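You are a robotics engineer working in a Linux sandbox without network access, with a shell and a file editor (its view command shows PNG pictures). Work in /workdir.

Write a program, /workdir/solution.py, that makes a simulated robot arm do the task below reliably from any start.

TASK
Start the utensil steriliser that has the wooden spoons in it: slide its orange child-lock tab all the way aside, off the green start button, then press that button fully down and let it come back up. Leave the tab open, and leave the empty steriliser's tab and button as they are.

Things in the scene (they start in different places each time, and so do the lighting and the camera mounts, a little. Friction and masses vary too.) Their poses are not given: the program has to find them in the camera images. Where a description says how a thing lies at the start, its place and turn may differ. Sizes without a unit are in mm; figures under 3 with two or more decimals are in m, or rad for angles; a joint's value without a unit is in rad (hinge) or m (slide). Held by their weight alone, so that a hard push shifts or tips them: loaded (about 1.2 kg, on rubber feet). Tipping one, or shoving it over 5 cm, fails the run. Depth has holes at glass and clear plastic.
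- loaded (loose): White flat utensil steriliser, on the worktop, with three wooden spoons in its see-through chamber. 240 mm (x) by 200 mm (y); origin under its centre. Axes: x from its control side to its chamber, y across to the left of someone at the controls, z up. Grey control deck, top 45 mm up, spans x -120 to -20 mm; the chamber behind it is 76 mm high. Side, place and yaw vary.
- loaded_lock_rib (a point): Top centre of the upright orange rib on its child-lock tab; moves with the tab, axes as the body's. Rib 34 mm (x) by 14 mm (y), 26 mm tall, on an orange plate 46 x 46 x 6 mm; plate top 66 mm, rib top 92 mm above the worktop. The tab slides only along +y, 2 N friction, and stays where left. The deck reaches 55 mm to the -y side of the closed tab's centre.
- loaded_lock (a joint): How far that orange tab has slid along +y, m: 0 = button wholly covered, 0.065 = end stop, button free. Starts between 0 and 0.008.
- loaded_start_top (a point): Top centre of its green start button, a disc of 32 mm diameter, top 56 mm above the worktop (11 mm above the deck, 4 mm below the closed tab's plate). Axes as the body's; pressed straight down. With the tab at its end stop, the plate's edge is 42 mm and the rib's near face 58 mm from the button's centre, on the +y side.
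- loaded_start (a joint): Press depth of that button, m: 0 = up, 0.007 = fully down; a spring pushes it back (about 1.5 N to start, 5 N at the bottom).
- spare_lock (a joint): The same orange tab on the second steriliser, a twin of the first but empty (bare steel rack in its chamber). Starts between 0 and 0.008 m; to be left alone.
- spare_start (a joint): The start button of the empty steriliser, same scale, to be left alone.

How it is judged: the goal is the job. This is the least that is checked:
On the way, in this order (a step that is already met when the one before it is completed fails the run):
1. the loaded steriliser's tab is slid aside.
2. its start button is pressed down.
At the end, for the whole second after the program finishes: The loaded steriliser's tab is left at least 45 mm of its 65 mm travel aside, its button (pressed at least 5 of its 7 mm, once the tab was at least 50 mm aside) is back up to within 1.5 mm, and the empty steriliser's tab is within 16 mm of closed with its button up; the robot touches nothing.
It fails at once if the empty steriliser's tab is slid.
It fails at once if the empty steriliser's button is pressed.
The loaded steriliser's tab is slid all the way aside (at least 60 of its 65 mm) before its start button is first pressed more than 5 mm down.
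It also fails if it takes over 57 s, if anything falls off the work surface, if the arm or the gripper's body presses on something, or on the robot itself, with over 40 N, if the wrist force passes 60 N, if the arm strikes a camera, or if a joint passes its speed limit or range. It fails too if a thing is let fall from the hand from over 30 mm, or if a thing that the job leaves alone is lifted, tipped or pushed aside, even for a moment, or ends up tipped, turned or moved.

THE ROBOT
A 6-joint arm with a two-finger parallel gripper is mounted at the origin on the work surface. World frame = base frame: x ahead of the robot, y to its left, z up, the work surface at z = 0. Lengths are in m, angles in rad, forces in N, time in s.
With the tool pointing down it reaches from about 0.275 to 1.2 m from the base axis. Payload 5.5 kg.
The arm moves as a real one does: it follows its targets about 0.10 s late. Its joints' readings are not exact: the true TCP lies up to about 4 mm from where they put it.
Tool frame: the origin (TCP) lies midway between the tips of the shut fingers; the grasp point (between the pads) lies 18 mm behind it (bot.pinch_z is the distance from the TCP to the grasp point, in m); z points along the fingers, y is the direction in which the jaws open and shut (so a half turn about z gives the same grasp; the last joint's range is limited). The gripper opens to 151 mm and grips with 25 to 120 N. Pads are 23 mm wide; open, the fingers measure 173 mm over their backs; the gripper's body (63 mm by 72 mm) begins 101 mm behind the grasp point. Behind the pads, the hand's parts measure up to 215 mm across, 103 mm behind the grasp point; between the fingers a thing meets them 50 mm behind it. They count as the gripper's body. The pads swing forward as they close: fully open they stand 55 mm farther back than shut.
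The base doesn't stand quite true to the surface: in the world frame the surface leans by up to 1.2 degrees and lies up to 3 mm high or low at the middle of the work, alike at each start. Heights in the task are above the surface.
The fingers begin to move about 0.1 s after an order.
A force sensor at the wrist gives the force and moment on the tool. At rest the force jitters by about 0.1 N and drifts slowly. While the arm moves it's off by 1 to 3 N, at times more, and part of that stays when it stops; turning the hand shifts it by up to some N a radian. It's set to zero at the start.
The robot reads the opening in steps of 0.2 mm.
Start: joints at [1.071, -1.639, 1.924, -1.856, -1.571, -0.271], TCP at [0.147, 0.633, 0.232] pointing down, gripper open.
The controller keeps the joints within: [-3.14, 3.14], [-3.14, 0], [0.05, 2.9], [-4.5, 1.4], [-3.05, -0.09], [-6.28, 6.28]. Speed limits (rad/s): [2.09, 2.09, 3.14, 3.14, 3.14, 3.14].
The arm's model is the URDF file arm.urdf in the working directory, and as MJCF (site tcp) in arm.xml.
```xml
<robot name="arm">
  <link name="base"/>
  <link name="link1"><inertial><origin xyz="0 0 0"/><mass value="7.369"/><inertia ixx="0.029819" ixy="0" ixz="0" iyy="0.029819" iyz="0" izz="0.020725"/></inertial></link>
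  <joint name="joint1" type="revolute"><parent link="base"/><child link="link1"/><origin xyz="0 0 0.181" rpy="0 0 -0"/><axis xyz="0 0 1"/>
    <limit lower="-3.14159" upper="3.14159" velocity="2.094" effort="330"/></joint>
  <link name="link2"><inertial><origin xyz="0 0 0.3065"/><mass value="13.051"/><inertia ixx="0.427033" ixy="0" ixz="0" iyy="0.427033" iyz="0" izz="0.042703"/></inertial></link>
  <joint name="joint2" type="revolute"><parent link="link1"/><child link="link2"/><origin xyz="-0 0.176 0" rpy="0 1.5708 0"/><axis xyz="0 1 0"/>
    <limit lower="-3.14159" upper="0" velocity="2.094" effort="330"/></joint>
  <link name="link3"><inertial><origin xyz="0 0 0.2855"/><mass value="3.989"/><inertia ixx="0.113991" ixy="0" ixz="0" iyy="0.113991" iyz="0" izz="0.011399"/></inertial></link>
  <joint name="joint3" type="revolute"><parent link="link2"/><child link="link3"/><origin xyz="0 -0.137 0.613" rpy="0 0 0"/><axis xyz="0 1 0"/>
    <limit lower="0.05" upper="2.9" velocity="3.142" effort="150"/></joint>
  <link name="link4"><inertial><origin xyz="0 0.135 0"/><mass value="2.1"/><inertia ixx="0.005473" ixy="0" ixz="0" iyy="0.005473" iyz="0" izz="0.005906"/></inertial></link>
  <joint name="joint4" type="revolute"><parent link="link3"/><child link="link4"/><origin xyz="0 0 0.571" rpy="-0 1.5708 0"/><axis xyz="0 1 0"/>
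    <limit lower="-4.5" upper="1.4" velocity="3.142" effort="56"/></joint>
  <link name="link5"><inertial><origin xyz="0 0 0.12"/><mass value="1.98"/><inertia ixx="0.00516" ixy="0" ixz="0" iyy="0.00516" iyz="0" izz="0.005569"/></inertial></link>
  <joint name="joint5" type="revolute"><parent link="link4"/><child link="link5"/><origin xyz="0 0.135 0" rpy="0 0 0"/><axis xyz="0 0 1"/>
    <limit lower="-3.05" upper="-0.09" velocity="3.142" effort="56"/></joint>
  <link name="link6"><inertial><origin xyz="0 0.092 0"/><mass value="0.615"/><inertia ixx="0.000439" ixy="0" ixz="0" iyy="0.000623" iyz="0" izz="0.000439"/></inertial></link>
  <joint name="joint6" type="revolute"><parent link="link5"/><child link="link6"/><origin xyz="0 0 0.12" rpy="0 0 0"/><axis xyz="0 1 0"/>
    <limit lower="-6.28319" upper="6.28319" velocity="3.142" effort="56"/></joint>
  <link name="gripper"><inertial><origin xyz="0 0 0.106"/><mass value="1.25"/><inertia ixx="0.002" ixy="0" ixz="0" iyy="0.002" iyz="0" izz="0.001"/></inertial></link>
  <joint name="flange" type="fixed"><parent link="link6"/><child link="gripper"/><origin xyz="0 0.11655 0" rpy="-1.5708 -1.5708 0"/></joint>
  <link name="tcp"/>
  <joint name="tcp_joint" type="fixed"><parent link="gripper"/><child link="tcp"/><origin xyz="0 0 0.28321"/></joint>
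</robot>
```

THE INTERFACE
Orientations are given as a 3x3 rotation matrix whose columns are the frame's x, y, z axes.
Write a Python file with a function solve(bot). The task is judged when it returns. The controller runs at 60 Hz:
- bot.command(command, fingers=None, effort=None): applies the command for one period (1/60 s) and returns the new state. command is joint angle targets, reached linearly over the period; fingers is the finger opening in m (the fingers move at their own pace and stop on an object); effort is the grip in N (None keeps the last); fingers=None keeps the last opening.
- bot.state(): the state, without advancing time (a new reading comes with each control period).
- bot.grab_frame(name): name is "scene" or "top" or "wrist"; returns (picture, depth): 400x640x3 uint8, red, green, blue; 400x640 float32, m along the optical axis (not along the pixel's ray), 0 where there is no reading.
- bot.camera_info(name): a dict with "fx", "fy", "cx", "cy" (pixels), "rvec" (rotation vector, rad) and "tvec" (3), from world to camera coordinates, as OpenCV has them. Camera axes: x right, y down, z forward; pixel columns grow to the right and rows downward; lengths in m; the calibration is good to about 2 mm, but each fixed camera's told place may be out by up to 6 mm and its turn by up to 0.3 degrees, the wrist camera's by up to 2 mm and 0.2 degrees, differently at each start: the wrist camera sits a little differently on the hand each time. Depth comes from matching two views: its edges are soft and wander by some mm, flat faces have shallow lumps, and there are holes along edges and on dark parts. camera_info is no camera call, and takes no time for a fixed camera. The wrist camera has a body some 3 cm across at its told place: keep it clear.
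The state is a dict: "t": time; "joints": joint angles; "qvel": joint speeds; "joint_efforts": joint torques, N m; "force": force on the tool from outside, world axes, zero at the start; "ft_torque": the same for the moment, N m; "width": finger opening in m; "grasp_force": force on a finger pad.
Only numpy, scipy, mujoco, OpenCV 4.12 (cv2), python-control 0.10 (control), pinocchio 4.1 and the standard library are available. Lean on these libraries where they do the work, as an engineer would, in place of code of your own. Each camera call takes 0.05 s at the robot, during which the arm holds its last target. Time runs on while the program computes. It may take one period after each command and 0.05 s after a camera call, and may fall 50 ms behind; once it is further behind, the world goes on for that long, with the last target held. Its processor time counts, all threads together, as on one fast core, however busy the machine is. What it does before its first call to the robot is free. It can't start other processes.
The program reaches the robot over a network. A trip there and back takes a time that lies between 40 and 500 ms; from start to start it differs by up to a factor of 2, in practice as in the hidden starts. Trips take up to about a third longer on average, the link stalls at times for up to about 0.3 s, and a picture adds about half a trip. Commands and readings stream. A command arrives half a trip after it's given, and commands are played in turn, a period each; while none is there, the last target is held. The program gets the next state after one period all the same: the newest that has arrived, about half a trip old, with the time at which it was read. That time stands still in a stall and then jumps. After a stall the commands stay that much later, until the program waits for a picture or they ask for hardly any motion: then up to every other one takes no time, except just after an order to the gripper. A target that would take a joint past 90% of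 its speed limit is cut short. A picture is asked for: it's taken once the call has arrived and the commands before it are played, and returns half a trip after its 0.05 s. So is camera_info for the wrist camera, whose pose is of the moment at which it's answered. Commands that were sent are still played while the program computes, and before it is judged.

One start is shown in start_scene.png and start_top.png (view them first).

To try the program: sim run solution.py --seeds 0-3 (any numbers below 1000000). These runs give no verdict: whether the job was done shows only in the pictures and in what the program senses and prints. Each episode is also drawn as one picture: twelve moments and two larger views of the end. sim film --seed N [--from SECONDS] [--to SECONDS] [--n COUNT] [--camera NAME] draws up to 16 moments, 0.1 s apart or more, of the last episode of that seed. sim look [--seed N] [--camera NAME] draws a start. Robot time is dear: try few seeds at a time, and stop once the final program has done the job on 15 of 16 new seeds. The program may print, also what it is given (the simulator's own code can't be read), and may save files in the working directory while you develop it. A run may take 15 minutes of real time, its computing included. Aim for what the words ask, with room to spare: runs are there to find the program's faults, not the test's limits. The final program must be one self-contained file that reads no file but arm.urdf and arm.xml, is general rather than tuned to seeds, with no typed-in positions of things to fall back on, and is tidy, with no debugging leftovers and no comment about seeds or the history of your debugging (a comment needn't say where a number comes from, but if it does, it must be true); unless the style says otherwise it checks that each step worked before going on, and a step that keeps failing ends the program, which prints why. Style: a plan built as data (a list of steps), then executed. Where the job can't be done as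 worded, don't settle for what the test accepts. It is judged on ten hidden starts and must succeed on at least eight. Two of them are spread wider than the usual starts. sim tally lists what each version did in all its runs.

View /workdir/start_scene.png

View /workdir/start_top.png

```bash
cd /workdir; ls -la; cat arm.xml; sim --help; nproc
```

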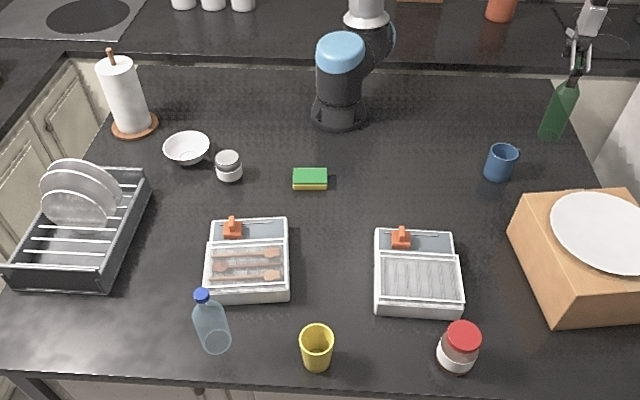

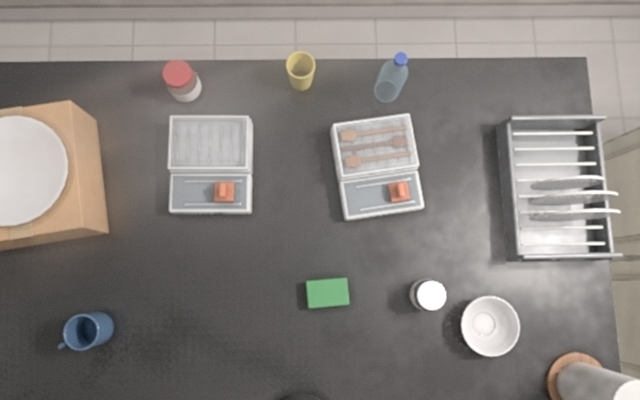

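```text
total 664
drwxr-xr-x  3 agent agent   4096 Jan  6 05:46 .
drwxr-xr-x 23 root  root    4096 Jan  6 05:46 ..
-rw-r--r--  1 agent agent   2863 Jan  1  1970 arm.urdf
-rw-r--r--  1 agent agent   1917 Jan  1  1970 arm.xml
drwxr-xr-x  2 agent agent   4096 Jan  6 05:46 pics
-rw-r--r--  1 agent agent 362673 Jan  1  1970 start_scene.png
-rw-r--r--  1 agent agent 293707 Jan  1  1970 start_top.png
<mujoco model="arm">
  <compiler angle="radian" eulerseq="XYZ"/>
  <worldbody>
    <body name="link1" pos="0 0 0.181" euler="0 0 -0">
      <joint name="joint1" axis="0 0 1" range="-3.14159 3.14159" armature="7.42"/>
      <inertial pos="0 0 0" mass="7.369" fullinertia="0.029819 0.029819 0.020725 0 0 0"/>
      <body name="link2" pos="-0 0.176 0" euler="0 1.5708 0">
        <joint name="joint2" axis="0 1 0" range="-3.14159 0" armature="7.43"/>
        <inertial pos="0 0 0.3065" mass="13.051" fullinertia="0.427033 0.427033 0.042703 0 0 0"/>
        <body name="link3" pos="0 -0.137 0.613" euler="0 0 0">
          <joint name="joint3" axis="0 1 0" range="0.05 2.9" armature="2.79"/>
          <inertial pos="0 0 0.2855" mass="3.989" fullinertia="0.113991 0.113991 0.011399 0 0 0"/>
          <body name="link4" pos="0 0 0.571" euler="-0 1.5708 0">
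            <joint name="joint4" axis="0 1 0" range="-4.5 1.4" armature="0.85"/>
            <inertial pos="0 0.135 0" mass="2.1" fullinertia="0.005473 0.005473 0.005906 0 0 0"/>
            <body name="link5" pos="0 0.135 0" euler="0 0 0">
              <joint name="joint5" axis="0 0 1" range="-3.05 -0.09" armature="0.842"/>
              <inertial pos="0 0 0.12" mass="1.98" fullinertia="0.00516 0.00516 0.005569 0 0 0"/>
              <body name="link6" pos="0 0 0.12" euler="0 0 0">
                <joint name="joint6" axis="0 1 0" range="-6.28319 6.28319" armature="0.833"/>
                <inertial pos="0 0.092 0" mass="0.615" fullinertia="0.000439 0.000623 0.000439 0 0 0"/>
                <body name="gripper" pos="0 0.11655 0" euler="-1.5708 -1.5708 0">
                  <inertial pos="0 0 0.106" mass="1.25" diaginertia="0.002 0.002 0.001"/>
                  <site name="tcp" pos="0 0 0.28321"/>
                </body>
              </body>
            </body>
          </body>
        </body>
      </body>
    </body>
  </worldbody>
</mujoco>usage: sim [-h] {run,look,film,tally} ...

positional arguments:
  {run,look,film,tally}

options:
  -h, --help            show this help message and exit
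4
```

```bash
cd /workdir; sim run -h; sim look -h; sim film -h; for s in 1 2 3 4 5 6; do sim look --seed $s --camera top; done; sim look --seed 1 --camera wrist; ls pics
```

```text
usage: sim run [-h] [--seeds SEEDS] [--film] program

positional arguments:
  program

options:
  -h, --help     show this help message and exit
  --seeds SEEDS
  --film
usage: sim look [-h] [--seed SEED] [--camera CAMERA]

options:
  -h, --help       show this help message and exit
  --seed SEED
  --camera CAMERA
usage: sim film [-h] [--seed SEED] [--from START] [--to STOP] [--n N]
                [--camera CAMERA]

options:
  -h, --help       show this help message and exit
  --seed SEED
  --from START
  --to STOP
  --n N
  --camera CAMERA
picture: /workdir/pics/look_1.png
picture: /workdir/pics/look_2.png
picture: /workdir/pics/look_3.png
picture: /workdir/pics/look_4.png
picture: /workdir/pics/look_5.png
picture: /workdir/pics/look_6.png
picture: /workdir/pics/look_7.png
look_1.png
look_2.png
look_3.png
look_4.png
look_5.png
look_6.png
look_7.png
```

```bash
cd /workdir; python -c "
import cv2,numpy as np
I=[cv2.imread(f'pics/look_{i}.png') for i in range(1,8)]
print([i.shape for i in I])
I=[cv2.resize(i,(640,400)) for i in I];I.append(I[0]*0)
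cv2.imwrite('m.png',np.vstack([np.hstack(I[i:i+2]) for i in range(0,8,2)]))"
```

View /workdir/m.png

```text
[(400, 640, 3), (400, 640, 3), (400, 640, 3), (400, 640, 3), (400, 640, 3), (400, 640, 3), (400, 640, 3)]
```

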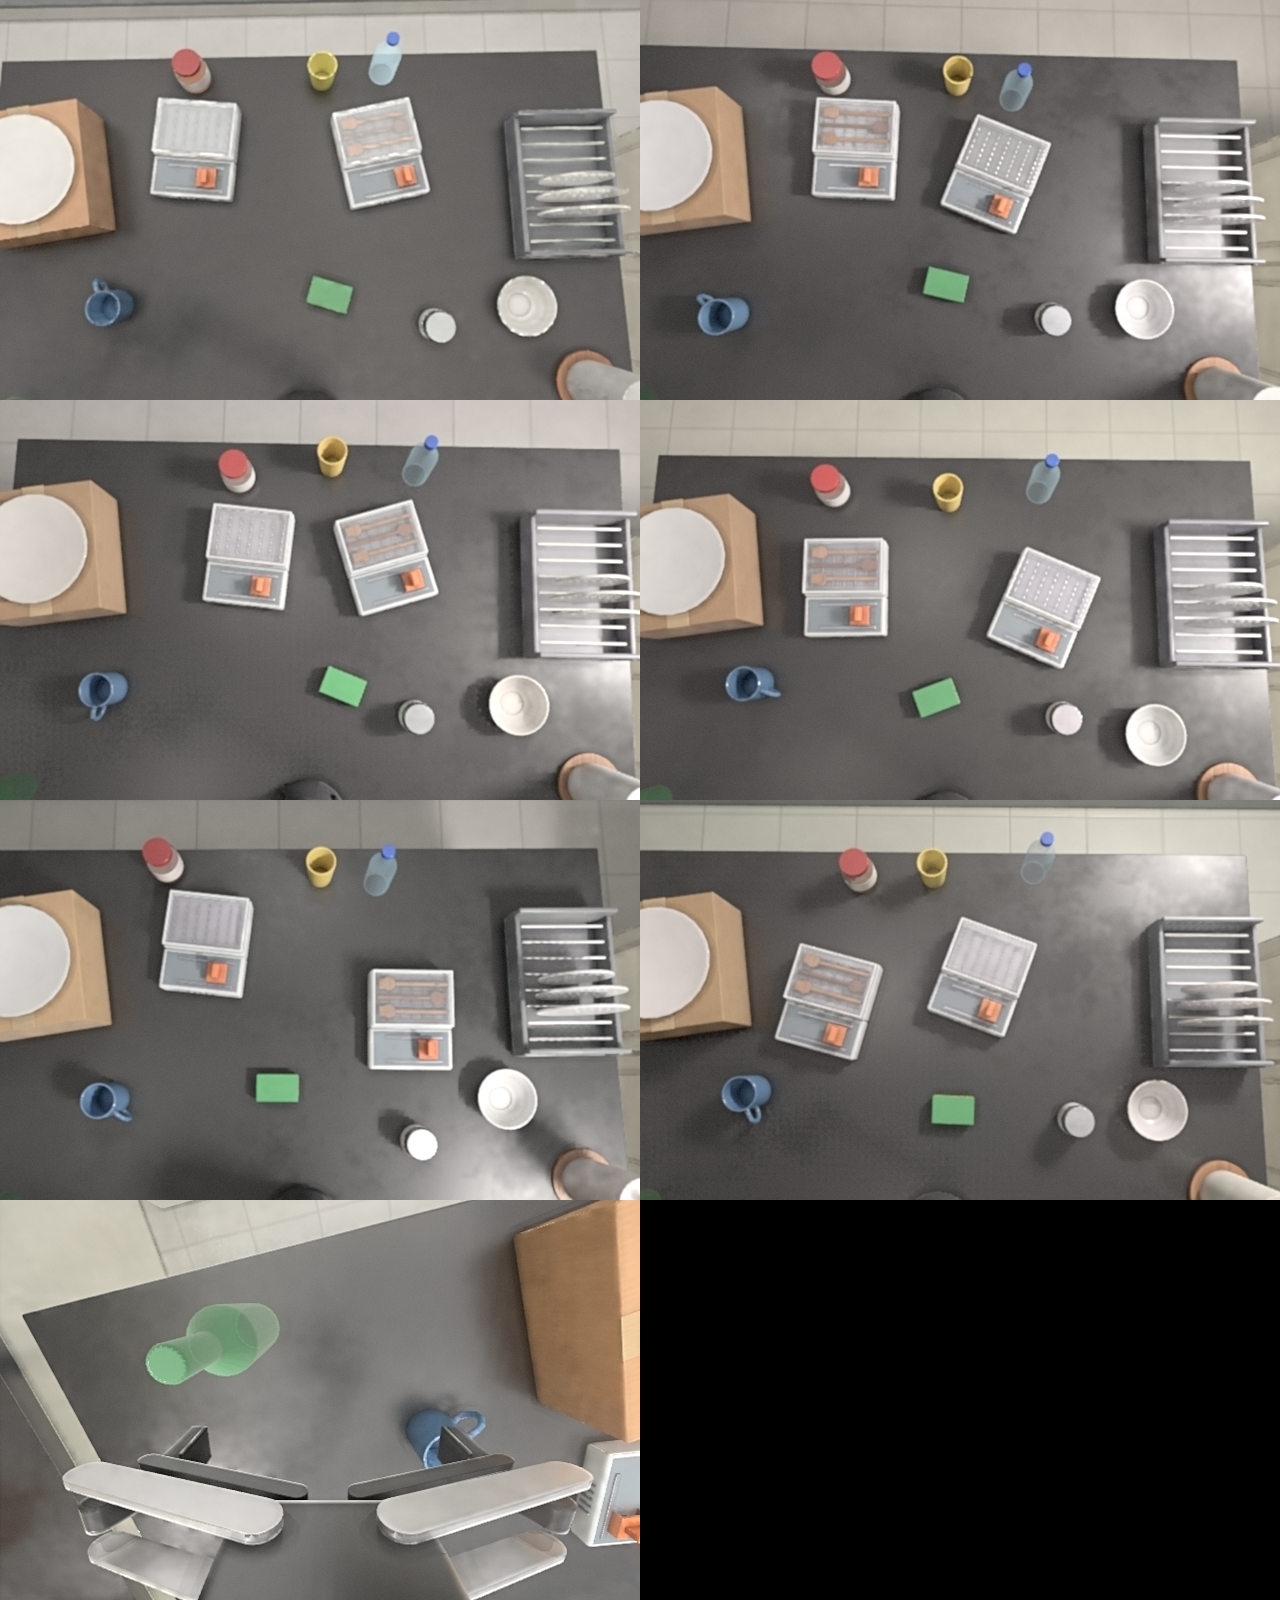

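```bash
cd /workdir; mkdir -p data; cat > probe.py <<'E'
import pickle,time,numpy as np,os
def solve(bot):
    d={'s':bot.state()}
    for c in('top','scene','wrist'):
        d[c]=bot.grab_frame(c)+(bot.camera_info(c),); print(c,bot.state()['t'],d[c][2])
    print(d['s'],bot.pinch_z)
    pickle.dump(d,open('data/start_%d.pk'%len(os.listdir('data')),'wb'))
E
sim run probe.py --seeds 1-3; ls data
```

```text
seed 1: ran (2.31 s)
  peaks (forces smoothed over 0.04 s; joint_speed as a share of its limit): {'wrist_N': 0.03, 'joint_speed': 0.0}
  printed:
    top 0.2 {'fx': 487.7615221230974, 'fy': 487.7615221230974, 'cx': 313.2331567407373, 'cy': 201.27010003760932, 'rvec': array([ 2.12465514, -2.16715105,  0.16393533]), 'tvec': array([-0.00799531,  0.54596248,  1.16396384])}
    scene 0.4917 {'fx': 476.9665446339682, 'fy': 476.9665446339682, 'cx': 322.17621307218997, 'cy': 209.24003419724306, 'rvec': array([ 1.79114424,  1.80242882, -0.68717087]), 'tvec': array([ 0.01117402, -0.3513659 ,  1.64415969])}
    wrist 0.9333 {'fx': 284.0075871150478, 'fy': 284.0075871150478, 'cx': 318.147918868113, 'cy': 197.78396923209814, 'rvec': array([-2.79779457,  0.32159049,  0.05273263]), 'tvec': array([0.0052582 , 0.55257933, 0.66818486])}
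    {'t': 0.0, 'joints': array([ 1.07100277, -1.63869279,  1.92420271, -1.85631051, -1.57079625,
           -0.27099237]), 'qvel': array([-0.0003527 ,  0.00017596, -0.00038048,  0.00019801,  0.00195069,
            0.00044198]), 'joint_efforts': array([  0.10402397, -40.33066111, -47.17145204,  -4.5621069 ,
             0.0586075 ,   0.0509428 ]), 'force': array([0., 0., 0.]), 'ft_torque': array([0.0070227 , 0.00468153, 0.00264623]), 'grasp_force': 0.0, 'width': 0.150728} 0.018
seed 2: ran (2.94 s)
  peaks (forces smoothed over 0.04 s; joint_speed as a share of its limit): {'wrist_N': 0.03, 'joint_speed': 0.0}
  printed:
    top 0.3167 {'fx': 487.7615221230974, 'fy': 487.7615221230974, 'cx': 313.2331567407373, 'cy': 201.27010003760932, 'rvec': array([ 2.17952259, -2.14318997,  0.19027546]), 'tvec': array([-0.04177484,  0.55181467,  1.1696183 ])}
    scene 0.7667 {'fx': 476.9665446339682, 'fy': 476.9665446339682, 'cx': 322.17621307218997, 'cy': 209.24003419724306, 'rvec': array([ 1.78302129,  1.84474993, -0.71477666]), 'tvec': array([ 0.05460571, -0.36452362,  1.66873584])}
    wrist 1.5083 {'fx': 284.0075871150478, 'fy': 284.0075871150478, 'cx': 318.147918868113, 'cy': 197.78396923209814, 'rvec': array([-2.79779449,  0.32159049,  0.05273258]), 'tvec': array([0.00526078, 0.55257879, 0.66818433])}
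    {'t': 0.0, 'joints': array([ 1.07102341, -1.63869227,  1.92421257, -1.85629668, -1.57081293,
           -0.27098007]), 'qvel': array([-0.00043114, -0.00021675,  0.00055661,  0.00045113,  0.00164592,
           -0.00056933]), 'joint_efforts': array([ 9.23498086e-02, -4.03789143e+01, -4.72006846e+01, -4.57132766e+00,
            3.08360116e-03, -3.94658392e-02]), 'force': array([0., 0., 0.]), 'ft_torque': array([-0.00010781,  0.00102025,  0.00076936]), 'grasp_force': 0.0, 'width': 0.150728} 0.018
seed 3: ran (2.68 s)
  peaks (forces smoothed over 0.04 s; joint_speed as a share of its limit): {'wrist_N': 0.03, 'joint_speed': 0.0}
  printed:
    top 0.2667 {'fx': 487.7615221230974, 'fy': 487.7615221230974, 'cx': 313.2331567407373, 'cy': 201.27010003760932, 'rvec': array([ 2.186609  , -2.13640286,  0.11999474]), 'tvec': array([-0.01958558,  0.52933444,  1.18592451])}
    scene 0.6667 {'fx': 476.9665446339682, 'fy': 476.9665446339682, 'cx': 322.17621307218997, 'cy': 209.24003419724306, 'rvec': array([ 1.78413622,  1.83929779, -0.70205002]), 'tvec': array([ 0.052039  , -0.36583359,  1.66857812])}
    wrist 1.2667 {'fx': 284.0075871150478, 'fy': 284.0075871150478, 'cx': 318.147918868113, 'cy': 197.78396923209814, 'rvec': array([-2.79779438,  0.32159058,  0.05273257]), 'tvec': array([0.00525923, 0.552579  , 0.66818469])}
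    {'t': 0.0, 'joints': array([ 1.07100854, -1.63869503,  1.92419725, -1.85629842, -1.57077561,
           -0.27100045]), 'qvel': array([-0.00053472,  0.00037935,  0.00022546,  0.00057633,  0.00114054,
           -0.00042162]), 'joint_efforts': array([ 4.65332991e-02, -4.04599844e+01, -4.72130171e+01, -4.50991349e+00,
            2.89153569e-02, -7.88413567e-03]), 'force': array([0., 0., 0.]), 'ft_torque': array([-0.00552859,  0.00086593,  0.00421458]), 'grasp_force': 0.0, 'width': 0.150728} 0.018
3 run
start_0.pk
start_1.pk
start_2.pk
```

```bash
cd /workdir; cat > a1.py <<'E'
import pickle,numpy as np,cv2,mujoco
np.set_printoptions(precision=4,suppress=True)
m=mujoco.MjModel.from_xml_path('arm.xml');D=mujoco.MjData(m)
rows=[]
for i in range(3):
    d=pickle.load(open(f'data/start_{i}.pk','rb'))
    D.qpos[:]=d['s']['joints'];mujoco.mj_kinematics(m,D);p=D.site_xpos[0];R=D.site_xmat[0].reshape(3,3)
    for c in('top','scene','wrist'):
        I=d[c][2];Rc=cv2.Rodrigues(I['rvec'])[0];pc=-Rc.T@I['tvec']
        print(c,pc)
    print(p,R,R.T@(pc-p),R.T@Rc.T,sep='\n')
    img,z,I=d['top'];Rc=cv2.Rodrigues(I['rvec'])[0]
    v,u=np.mgrid[:400,:640];P=(np.dstack([(u-I['cx'])/I['fx']*z,(v-I['cy'])/I['fy']*z,z])-I['tvec'])@Rc
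    h=cv2.applyColorMap(np.clip((P[...,2]+.02)/.14*255,0,255).astype('uint8'),cv2.COLORMAP_TURBO);h[z==0]=0
    rows.append(cv2.resize(np.hstack([img[60:260,130:450,::-1],h[60:260,130:450]]),None,fx=2.2,fy=2.2,interpolation=0))
    hsv=cv2.cvtColor(img,cv2.COLOR_RGB2HSV)
    k=(hsv[...,0]<20)&(hsv[...,1]>110)&(hsv[...,2]>80)
    n,l,st,_=cv2.connectedComponentsWithStats(k.astype('uint8'))
    for j in range(1,n):
        if st[j,4]>30: print(st[j],np.median(hsv[l==j],0),np.median(P[(l==j)&(z>0)],0))
cv2.imwrite('m.png',np.vstack(rows))
E
python a1.py
```

View /workdir/m.png

```text
top [ 0.3674 -0.0123  1.232 ]
scene [ 1.3579 -0.0043  0.9914]
wrist [0.1622 0.7199 0.4553]
[0.1474 0.6331 0.232 ]
[[ 0.2268  0.9739  0.    ]
 [ 0.9739 -0.2268 -0.    ]
 [-0.      0.     -1.    ]]
[ 0.0879 -0.0053 -0.2233]
[[-0.     -0.947  -0.3212]
 [ 1.     -0.0001  0.0002]
 [-0.0002 -0.3212  0.947 ]]
[175  52  22  20 325] [  1. 113. 192.] [0.8878 0.2854 0.1062]
[178  63  23  14  76] [  4.  128.  136.5] [0.8605 0.2656 0.099 ]
[397 168  17  16 215] [  9. 124. 220.] [ 0.5997 -0.2434  0.0665]
[198 170  16  16 230] [  9. 125. 214.] [0.605  0.2408 0.0638]
[ 59 228  21   7  63] [ 14. 116. 113.] [0.4792 0.5505 0.1022]
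[  0 232  57  12 145] [ 14. 115. 111.] [0.4635 0.6529 0.1113]
top [ 0.3919 -0.0122  1.2383]
scene [1.3736 0.008  1.0168]
wrist [0.1622 0.7199 0.4553]
[0.1474 0.6331 0.232 ]
[[ 0.2268  0.9739 -0.    ]
 [ 0.9739 -0.2268  0.    ]
 [-0.     -0.     -1.    ]]
[ 0.0879 -0.0053 -0.2233]
[[-0.0001 -0.947  -0.3212]
 [ 1.     -0.0001  0.0002]
 [-0.0002 -0.3212  0.947 ]]
[323  41  20  19 233] [ 19. 154. 141.] [ 0.9166 -0.0526  0.0385]
[221  51  25  27 536] [  1. 125. 203.] [0.85   0.1938 0.1062]
[404 172  17  16 206] [ 10. 121. 223.] [ 0.5826 -0.2433  0.076 ]
[253 178  15  16 180] [  9. 120. 231.] [0.5601 0.1227 0.0657]
top [0.3788 0.0046 1.2372]
scene [1.3744 0.0234 1.0154]
wrist [0.1622 0.7199 0.4553]
[0.1474 0.6331 0.232 ]
[[ 0.2268  0.9739  0.    ]
 [ 0.9739 -0.2268 -0.    ]
 [-0.      0.     -1.    ]]
[ 0.0879 -0.0053 -0.2233]
[[-0.0001 -0.947  -0.3212]
 [ 1.     -0.0001  0.0002]
 [-0.0002 -0.3212  0.947 ]]
[174  53  27  28 566] [  0. 122. 201.] [0.8655 0.2802 0.1079]
[220 169  16  16 227] [ 10. 122. 225.] [0.6023 0.1742 0.0725]
[352 198  18  18 221] [ 10. 124. 218.] [ 0.5376 -0.143   0.0721]
[548 376   5  24  46] [ 12. 113. 109.] [ 0.1095 -0.6178  0.0116]
```

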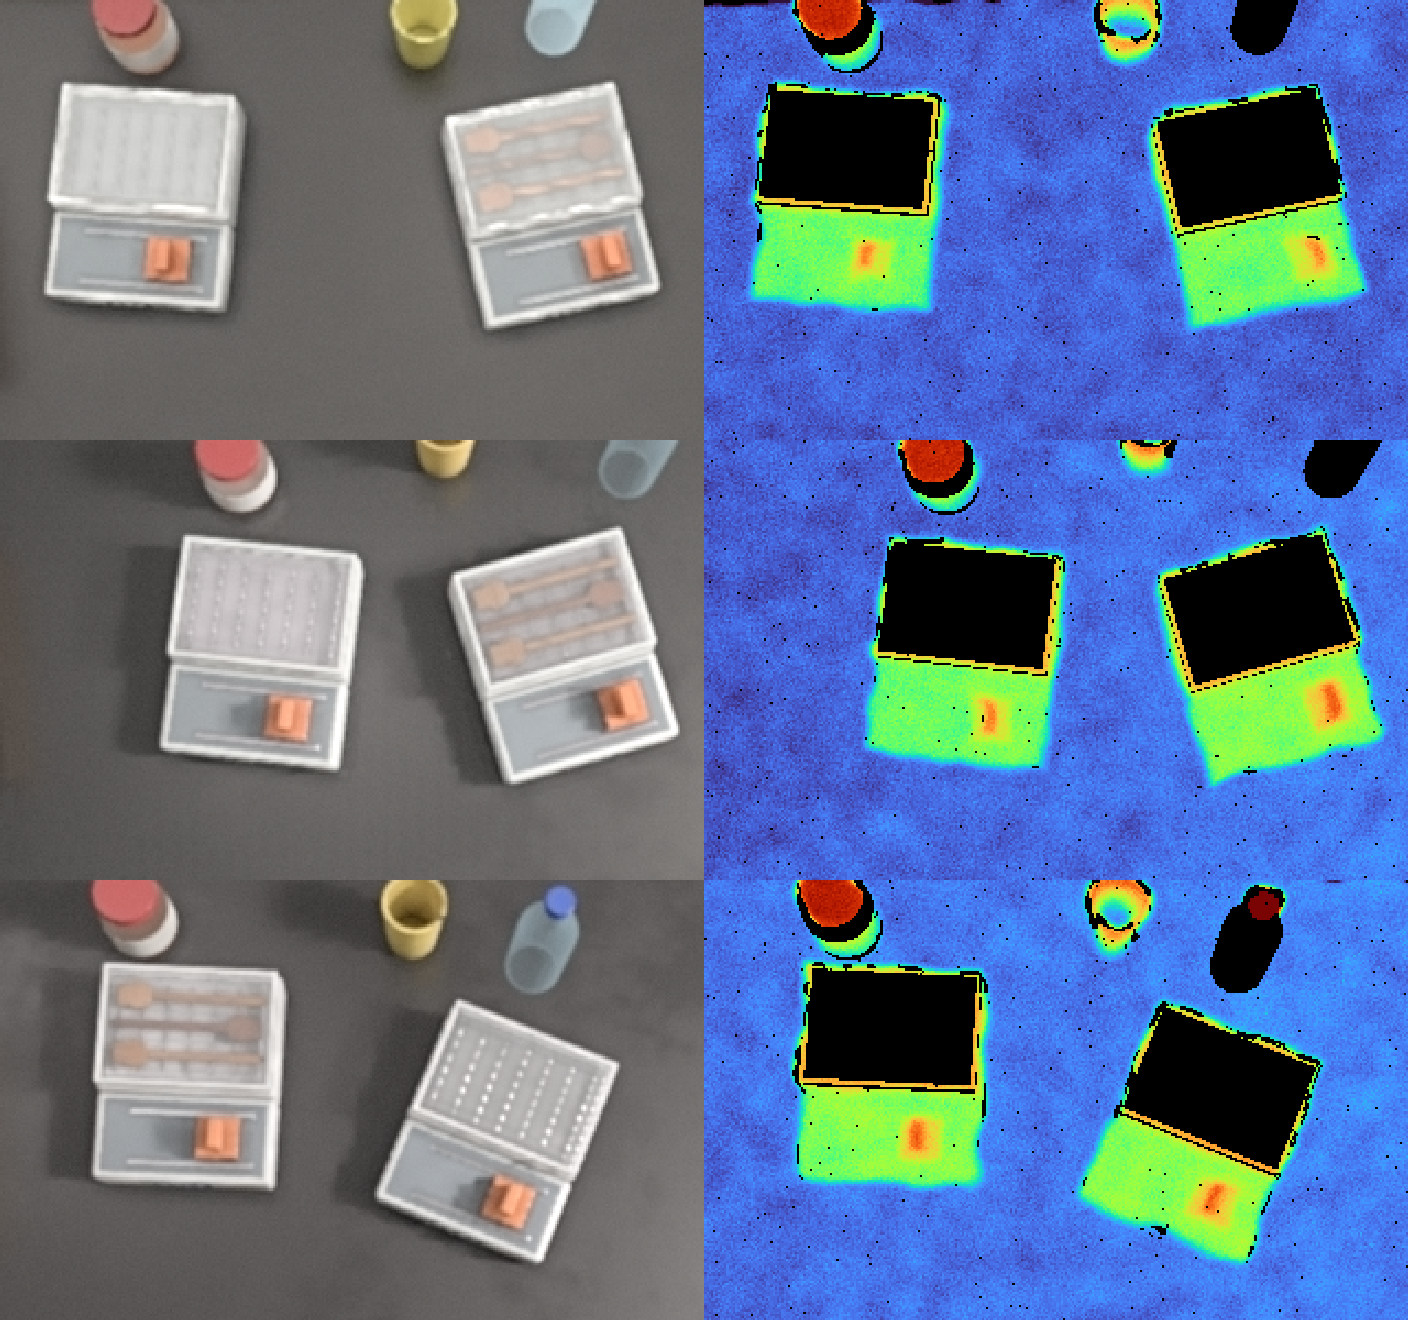

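```bash
cd /workdir; cat > base.py <<'E'
import cv2, mujoco, numpy as np
from scipy.spatial.transform import Rotation
RATE=60
class Kin:
    def __init__(s):
        s.m=mujoco.MjModel.from_xml_path('arm.xml'); s.d=mujoco.MjData(s.m)
    def fk(s,q):
        s.d.qpos[:]=q; mujoco.mj_kinematics(s.m,s.d)
        return s.d.site_xpos[0].copy(), s.d.site_xmat[0].reshape(3,3).copy()
    def ik(s,p,R,q):
        q=np.array(q,float);J=np.zeros((6,6))
        for _ in range(60):
            p0,R0=s.fk(q); e=np.r_[p-p0,cv2.Rodrigues(R@R0.T)[0].ravel()]
            if np.abs(e).max()<1e-6: break
            mujoco.mj_comPos(s.m,s.d); mujoco.mj_jacSite(s.m,s.d,J[:3],J[3:],0)
            dq=np.linalg.solve(J,e); q+=dq*min(1,.3/np.abs(dq).max())
        return q
def cloud(z,I):
    Rc=cv2.Rodrigues(I['rvec'])[0];v,u=np.mgrid[:400,:640]
    return (np.dstack([(u-I['cx'])/I['fx']*z,(v-I['cy'])/I['fy']*z,z])-I['tvec'])@Rc
def proj(P,I):
    c=P@cv2.Rodrigues(I['rvec'])[0].T+I['tvec']
    return np.stack([c[...,0]/c[...,2]*I['fx']+I['cx'],c[...,1]/c[...,2]*I['fy']+I['cy']],-1)
def coarse(img,z,I):
    P=cloud(z,I);Q=P[::6,::6][z[::6,::6]>0];Q=Q[np.abs(Q[:,2])<.03];k=np.ones(len(Q),bool);A=np.c_[Q[:,:2],np.ones(len(Q))]
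    for t in(.015,.008,.005,.005):
        c=np.linalg.lstsq(A[k],Q[k,2],rcond=None)[0];k=np.abs(A@c-Q[:,2])<t
    H=P[...,2]-P[...,:2]@c[:2]-c[2]
    hsv=cv2.cvtColor(img,cv2.COLOR_RGB2HSV)
    k=(hsv[...,0]>4)&(hsv[...,0]<16)&(hsv[...,1]>90)&(z>0)&(H>.05)&(H<.1)
    n,l,st,_=cv2.connectedComponentsWithStats(k.astype('uint8'));out=[]
    for j in range(1,n):
        if not 100<st[j,4]<700: continue
        t=P[l==j].mean(0);best=(0,)
        for yaw in np.radians(np.arange(-180,180,1)):
            R=Rotation.from_euler('z',yaw).as_matrix();o=np.r_[t[:2],t[:2]@c[:2]+c[2]]-R@[-.07,-.041,0]
            def s(x0,x1,y0,y1,h):
                g=np.stack(np.meshgrid(np.linspace(x0,x1,12),np.linspace(y0,y1,20),[h]),-1).reshape(-1,3)
                uv=np.clip(proj(g@R.T+o,I).round().astype(int),0,[639,399]);return uv[:,1],uv[:,0]
            a=s(-.115,-.03,-.0,.095,.045);b=s(-.012,.112,-.092,.092,.076)
            sc=(np.abs(H[a]-.045)<.01).mean()+(z[b]==0).mean()
            if sc>best[0]: best=(sc,yaw,o,((img[b][:,0].astype(int)-img[b][:,2])>20).mean())
        if best[0]>1.5: out.append(best)
    return out,c
E
python -c "
from base import *
import pickle
for i in range(3): print(coarse(*pickle.load(open(f'data/start_{i}.pk','rb'))['top']))"
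cat base.py > probe.py; cat >> probe.py <<'E'
import pickle,os
def solve(bot):
    K=Kin();q=[bot.state()['joints']];top=bot.grab_frame('top')+(bot.camera_info('top'),)
    u,c=coarse(*top);sc,yaw,o,w=max(u,key=lambda a:a[3]);B=Rotation.from_euler('z',yaw).as_matrix()
    d={'top':top,'o':o,'yaw':yaw,'w':[]}
    def go(p,R,T):
        q1=K.ik(p,R,q[0]);q0=q[0]
        for s in np.linspace(0,1,int(T*60)): bot.command(q0+(q1-q0)*s**3*(10-15*s+6*s*s),fingers=0,effort=40)
        q[0]=q1
    def snap():
        for _ in range(20): s=bot.command(q[0])
        f=bot.grab_frame('wrist')+(bot.camera_info('wrist'),);d['w'].append((f,bot.command(q[0]),bot.grab_frame('scene')[0]))
    p,R=K.fk(q[0]);go(p+[0,0,.15],R,1)
    Ra=B@np.diag([1,-1,-1]);Rb=Ra@Rotation.from_euler('z',-np.pi/2).as_matrix()
    go(o+B@[-.10,0,.3],Ra,2.5)
    go(o+B@[-.11,0,.15],Ra,1.2);snap()
    go(o+B@[-.07,-.065,.115],Ra,1);snap()
    go(o+B@[-.07,-.065,.115],Rb,2);snap()
    pickle.dump(d,open('data/hover_%d.pk'%len(os.listdir('data')),'wb'))
E
sim run probe.py --seeds 1-2; ls data pics
```

```text
([(np.float64(1.8875), np.float64(0.17453292519943295), array([ 0.66131927, -0.19113087, -0.0033904 ]), np.float64(0.1875)), (np.float64(1.8416666666666668), np.float64(-0.13962634015954636), array([ 0.68107388,  0.27347553, -0.00398849]), np.float64(0.0))], array([ 0.0008591 , -0.00124149, -0.00420794]))
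([(np.float64(1.9083333333333332), np.float64(0.24434609527920614), array([ 0.64045607, -0.18805465,  0.00088017]), np.float64(0.2875)), (np.float64(1.875), np.float64(-0.12217304763960307), array([ 0.63462365,  0.15471684, -0.0025985 ]), np.float64(0.0))], array([ 0.00164504, -0.0093704 , -0.0023716 ]))
([(np.float64(1.8833333333333333), np.float64(-0.08726646259971647), array([ 6.76771732e-01,  2.10429002e-01, -5.50173959e-04]), np.float64(0.24166666666666667)), (np.float64(1.8791666666666667), np.float64(-0.4886921905584123), array([ 0.61912342, -0.14146559,  0.0010752 ]), np.float64(0.0))], array([ 0.00448027, -0.00598573, -0.00220225]))
seed 1: ran (12.77 s, 0.25 s of it while the program computed)
  peaks (forces smoothed over 0.04 s; joint_speed as a share of its limit): {'wrist_N': 2.95, 'joint_speed': 0.62}
seed 2: ran (14.36 s, 0.17 s of it while the program computed)
  peaks (forces smoothed over 0.04 s; joint_speed as a share of its limit): {'wrist_N': 1.74, 'joint_speed': 0.47}
seed 1 drawn, picture: /workdir/pics/film_5_1.png
seed 2 drawn, picture: /workdir/pics/film_5_2.png
2 run
data:
hover_3.pk
hover_4.pk
start_0.pk
start_1.pk
start_2.pk

pics:
film_5_1.png
film_5_2.png
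look_1.png
look_2.png
look_3.png
look_4.png
look_5.png
look_6.png
look_7.png
```

```bash
cd /workdir; cat > a2.py <<'E'
from base import *
import pickle
np.set_printoptions(precision=4,suppress=True)
rows=[]
K=Kin()
for k in range(3):
  r=[]
  for i in(3,4):
    d=pickle.load(open(f'data/hover_{i}.pk','rb'));(img,z,I),s,sc=d['w'][k]
    print(s['force'],s['width'],K.fk(s['joints'])[0])
    r.append(img[...,::-1])
  P=cloud(z,I);h=cv2.applyColorMap(np.clip((P[...,2]+.0)/.14*255,0,255).astype('uint8'),cv2.COLORMAP_TURBO);h[z==0]=0
  rows.append(np.hstack(r+[h]))
cv2.imwrite('m.png',np.vstack(rows))
E
python a2.py
```

View /workdir/m.png

View /workdir/pics/film_5_1.png

```text
[-0.4984  0.0216  0.133 ] -0.0 [ 0.553  -0.2102  0.1466]
[-0.2515 -0.1157  0.1784] -0.0 [0.5672 0.22   0.1495]
[-0.5074  0.0701  0.0966] 0.0 [ 0.6037 -0.2673  0.1116]
[-0.1764 -0.1838  0.338 ] 0.0 [0.6014 0.1518 0.1145]
[0.4722 0.6454 0.2589] -0.0 [ 0.6037 -0.2673  0.1116]
[ 0.0422 -0.3641  0.2329] 0.0 [0.6014 0.1518 0.1144]
```

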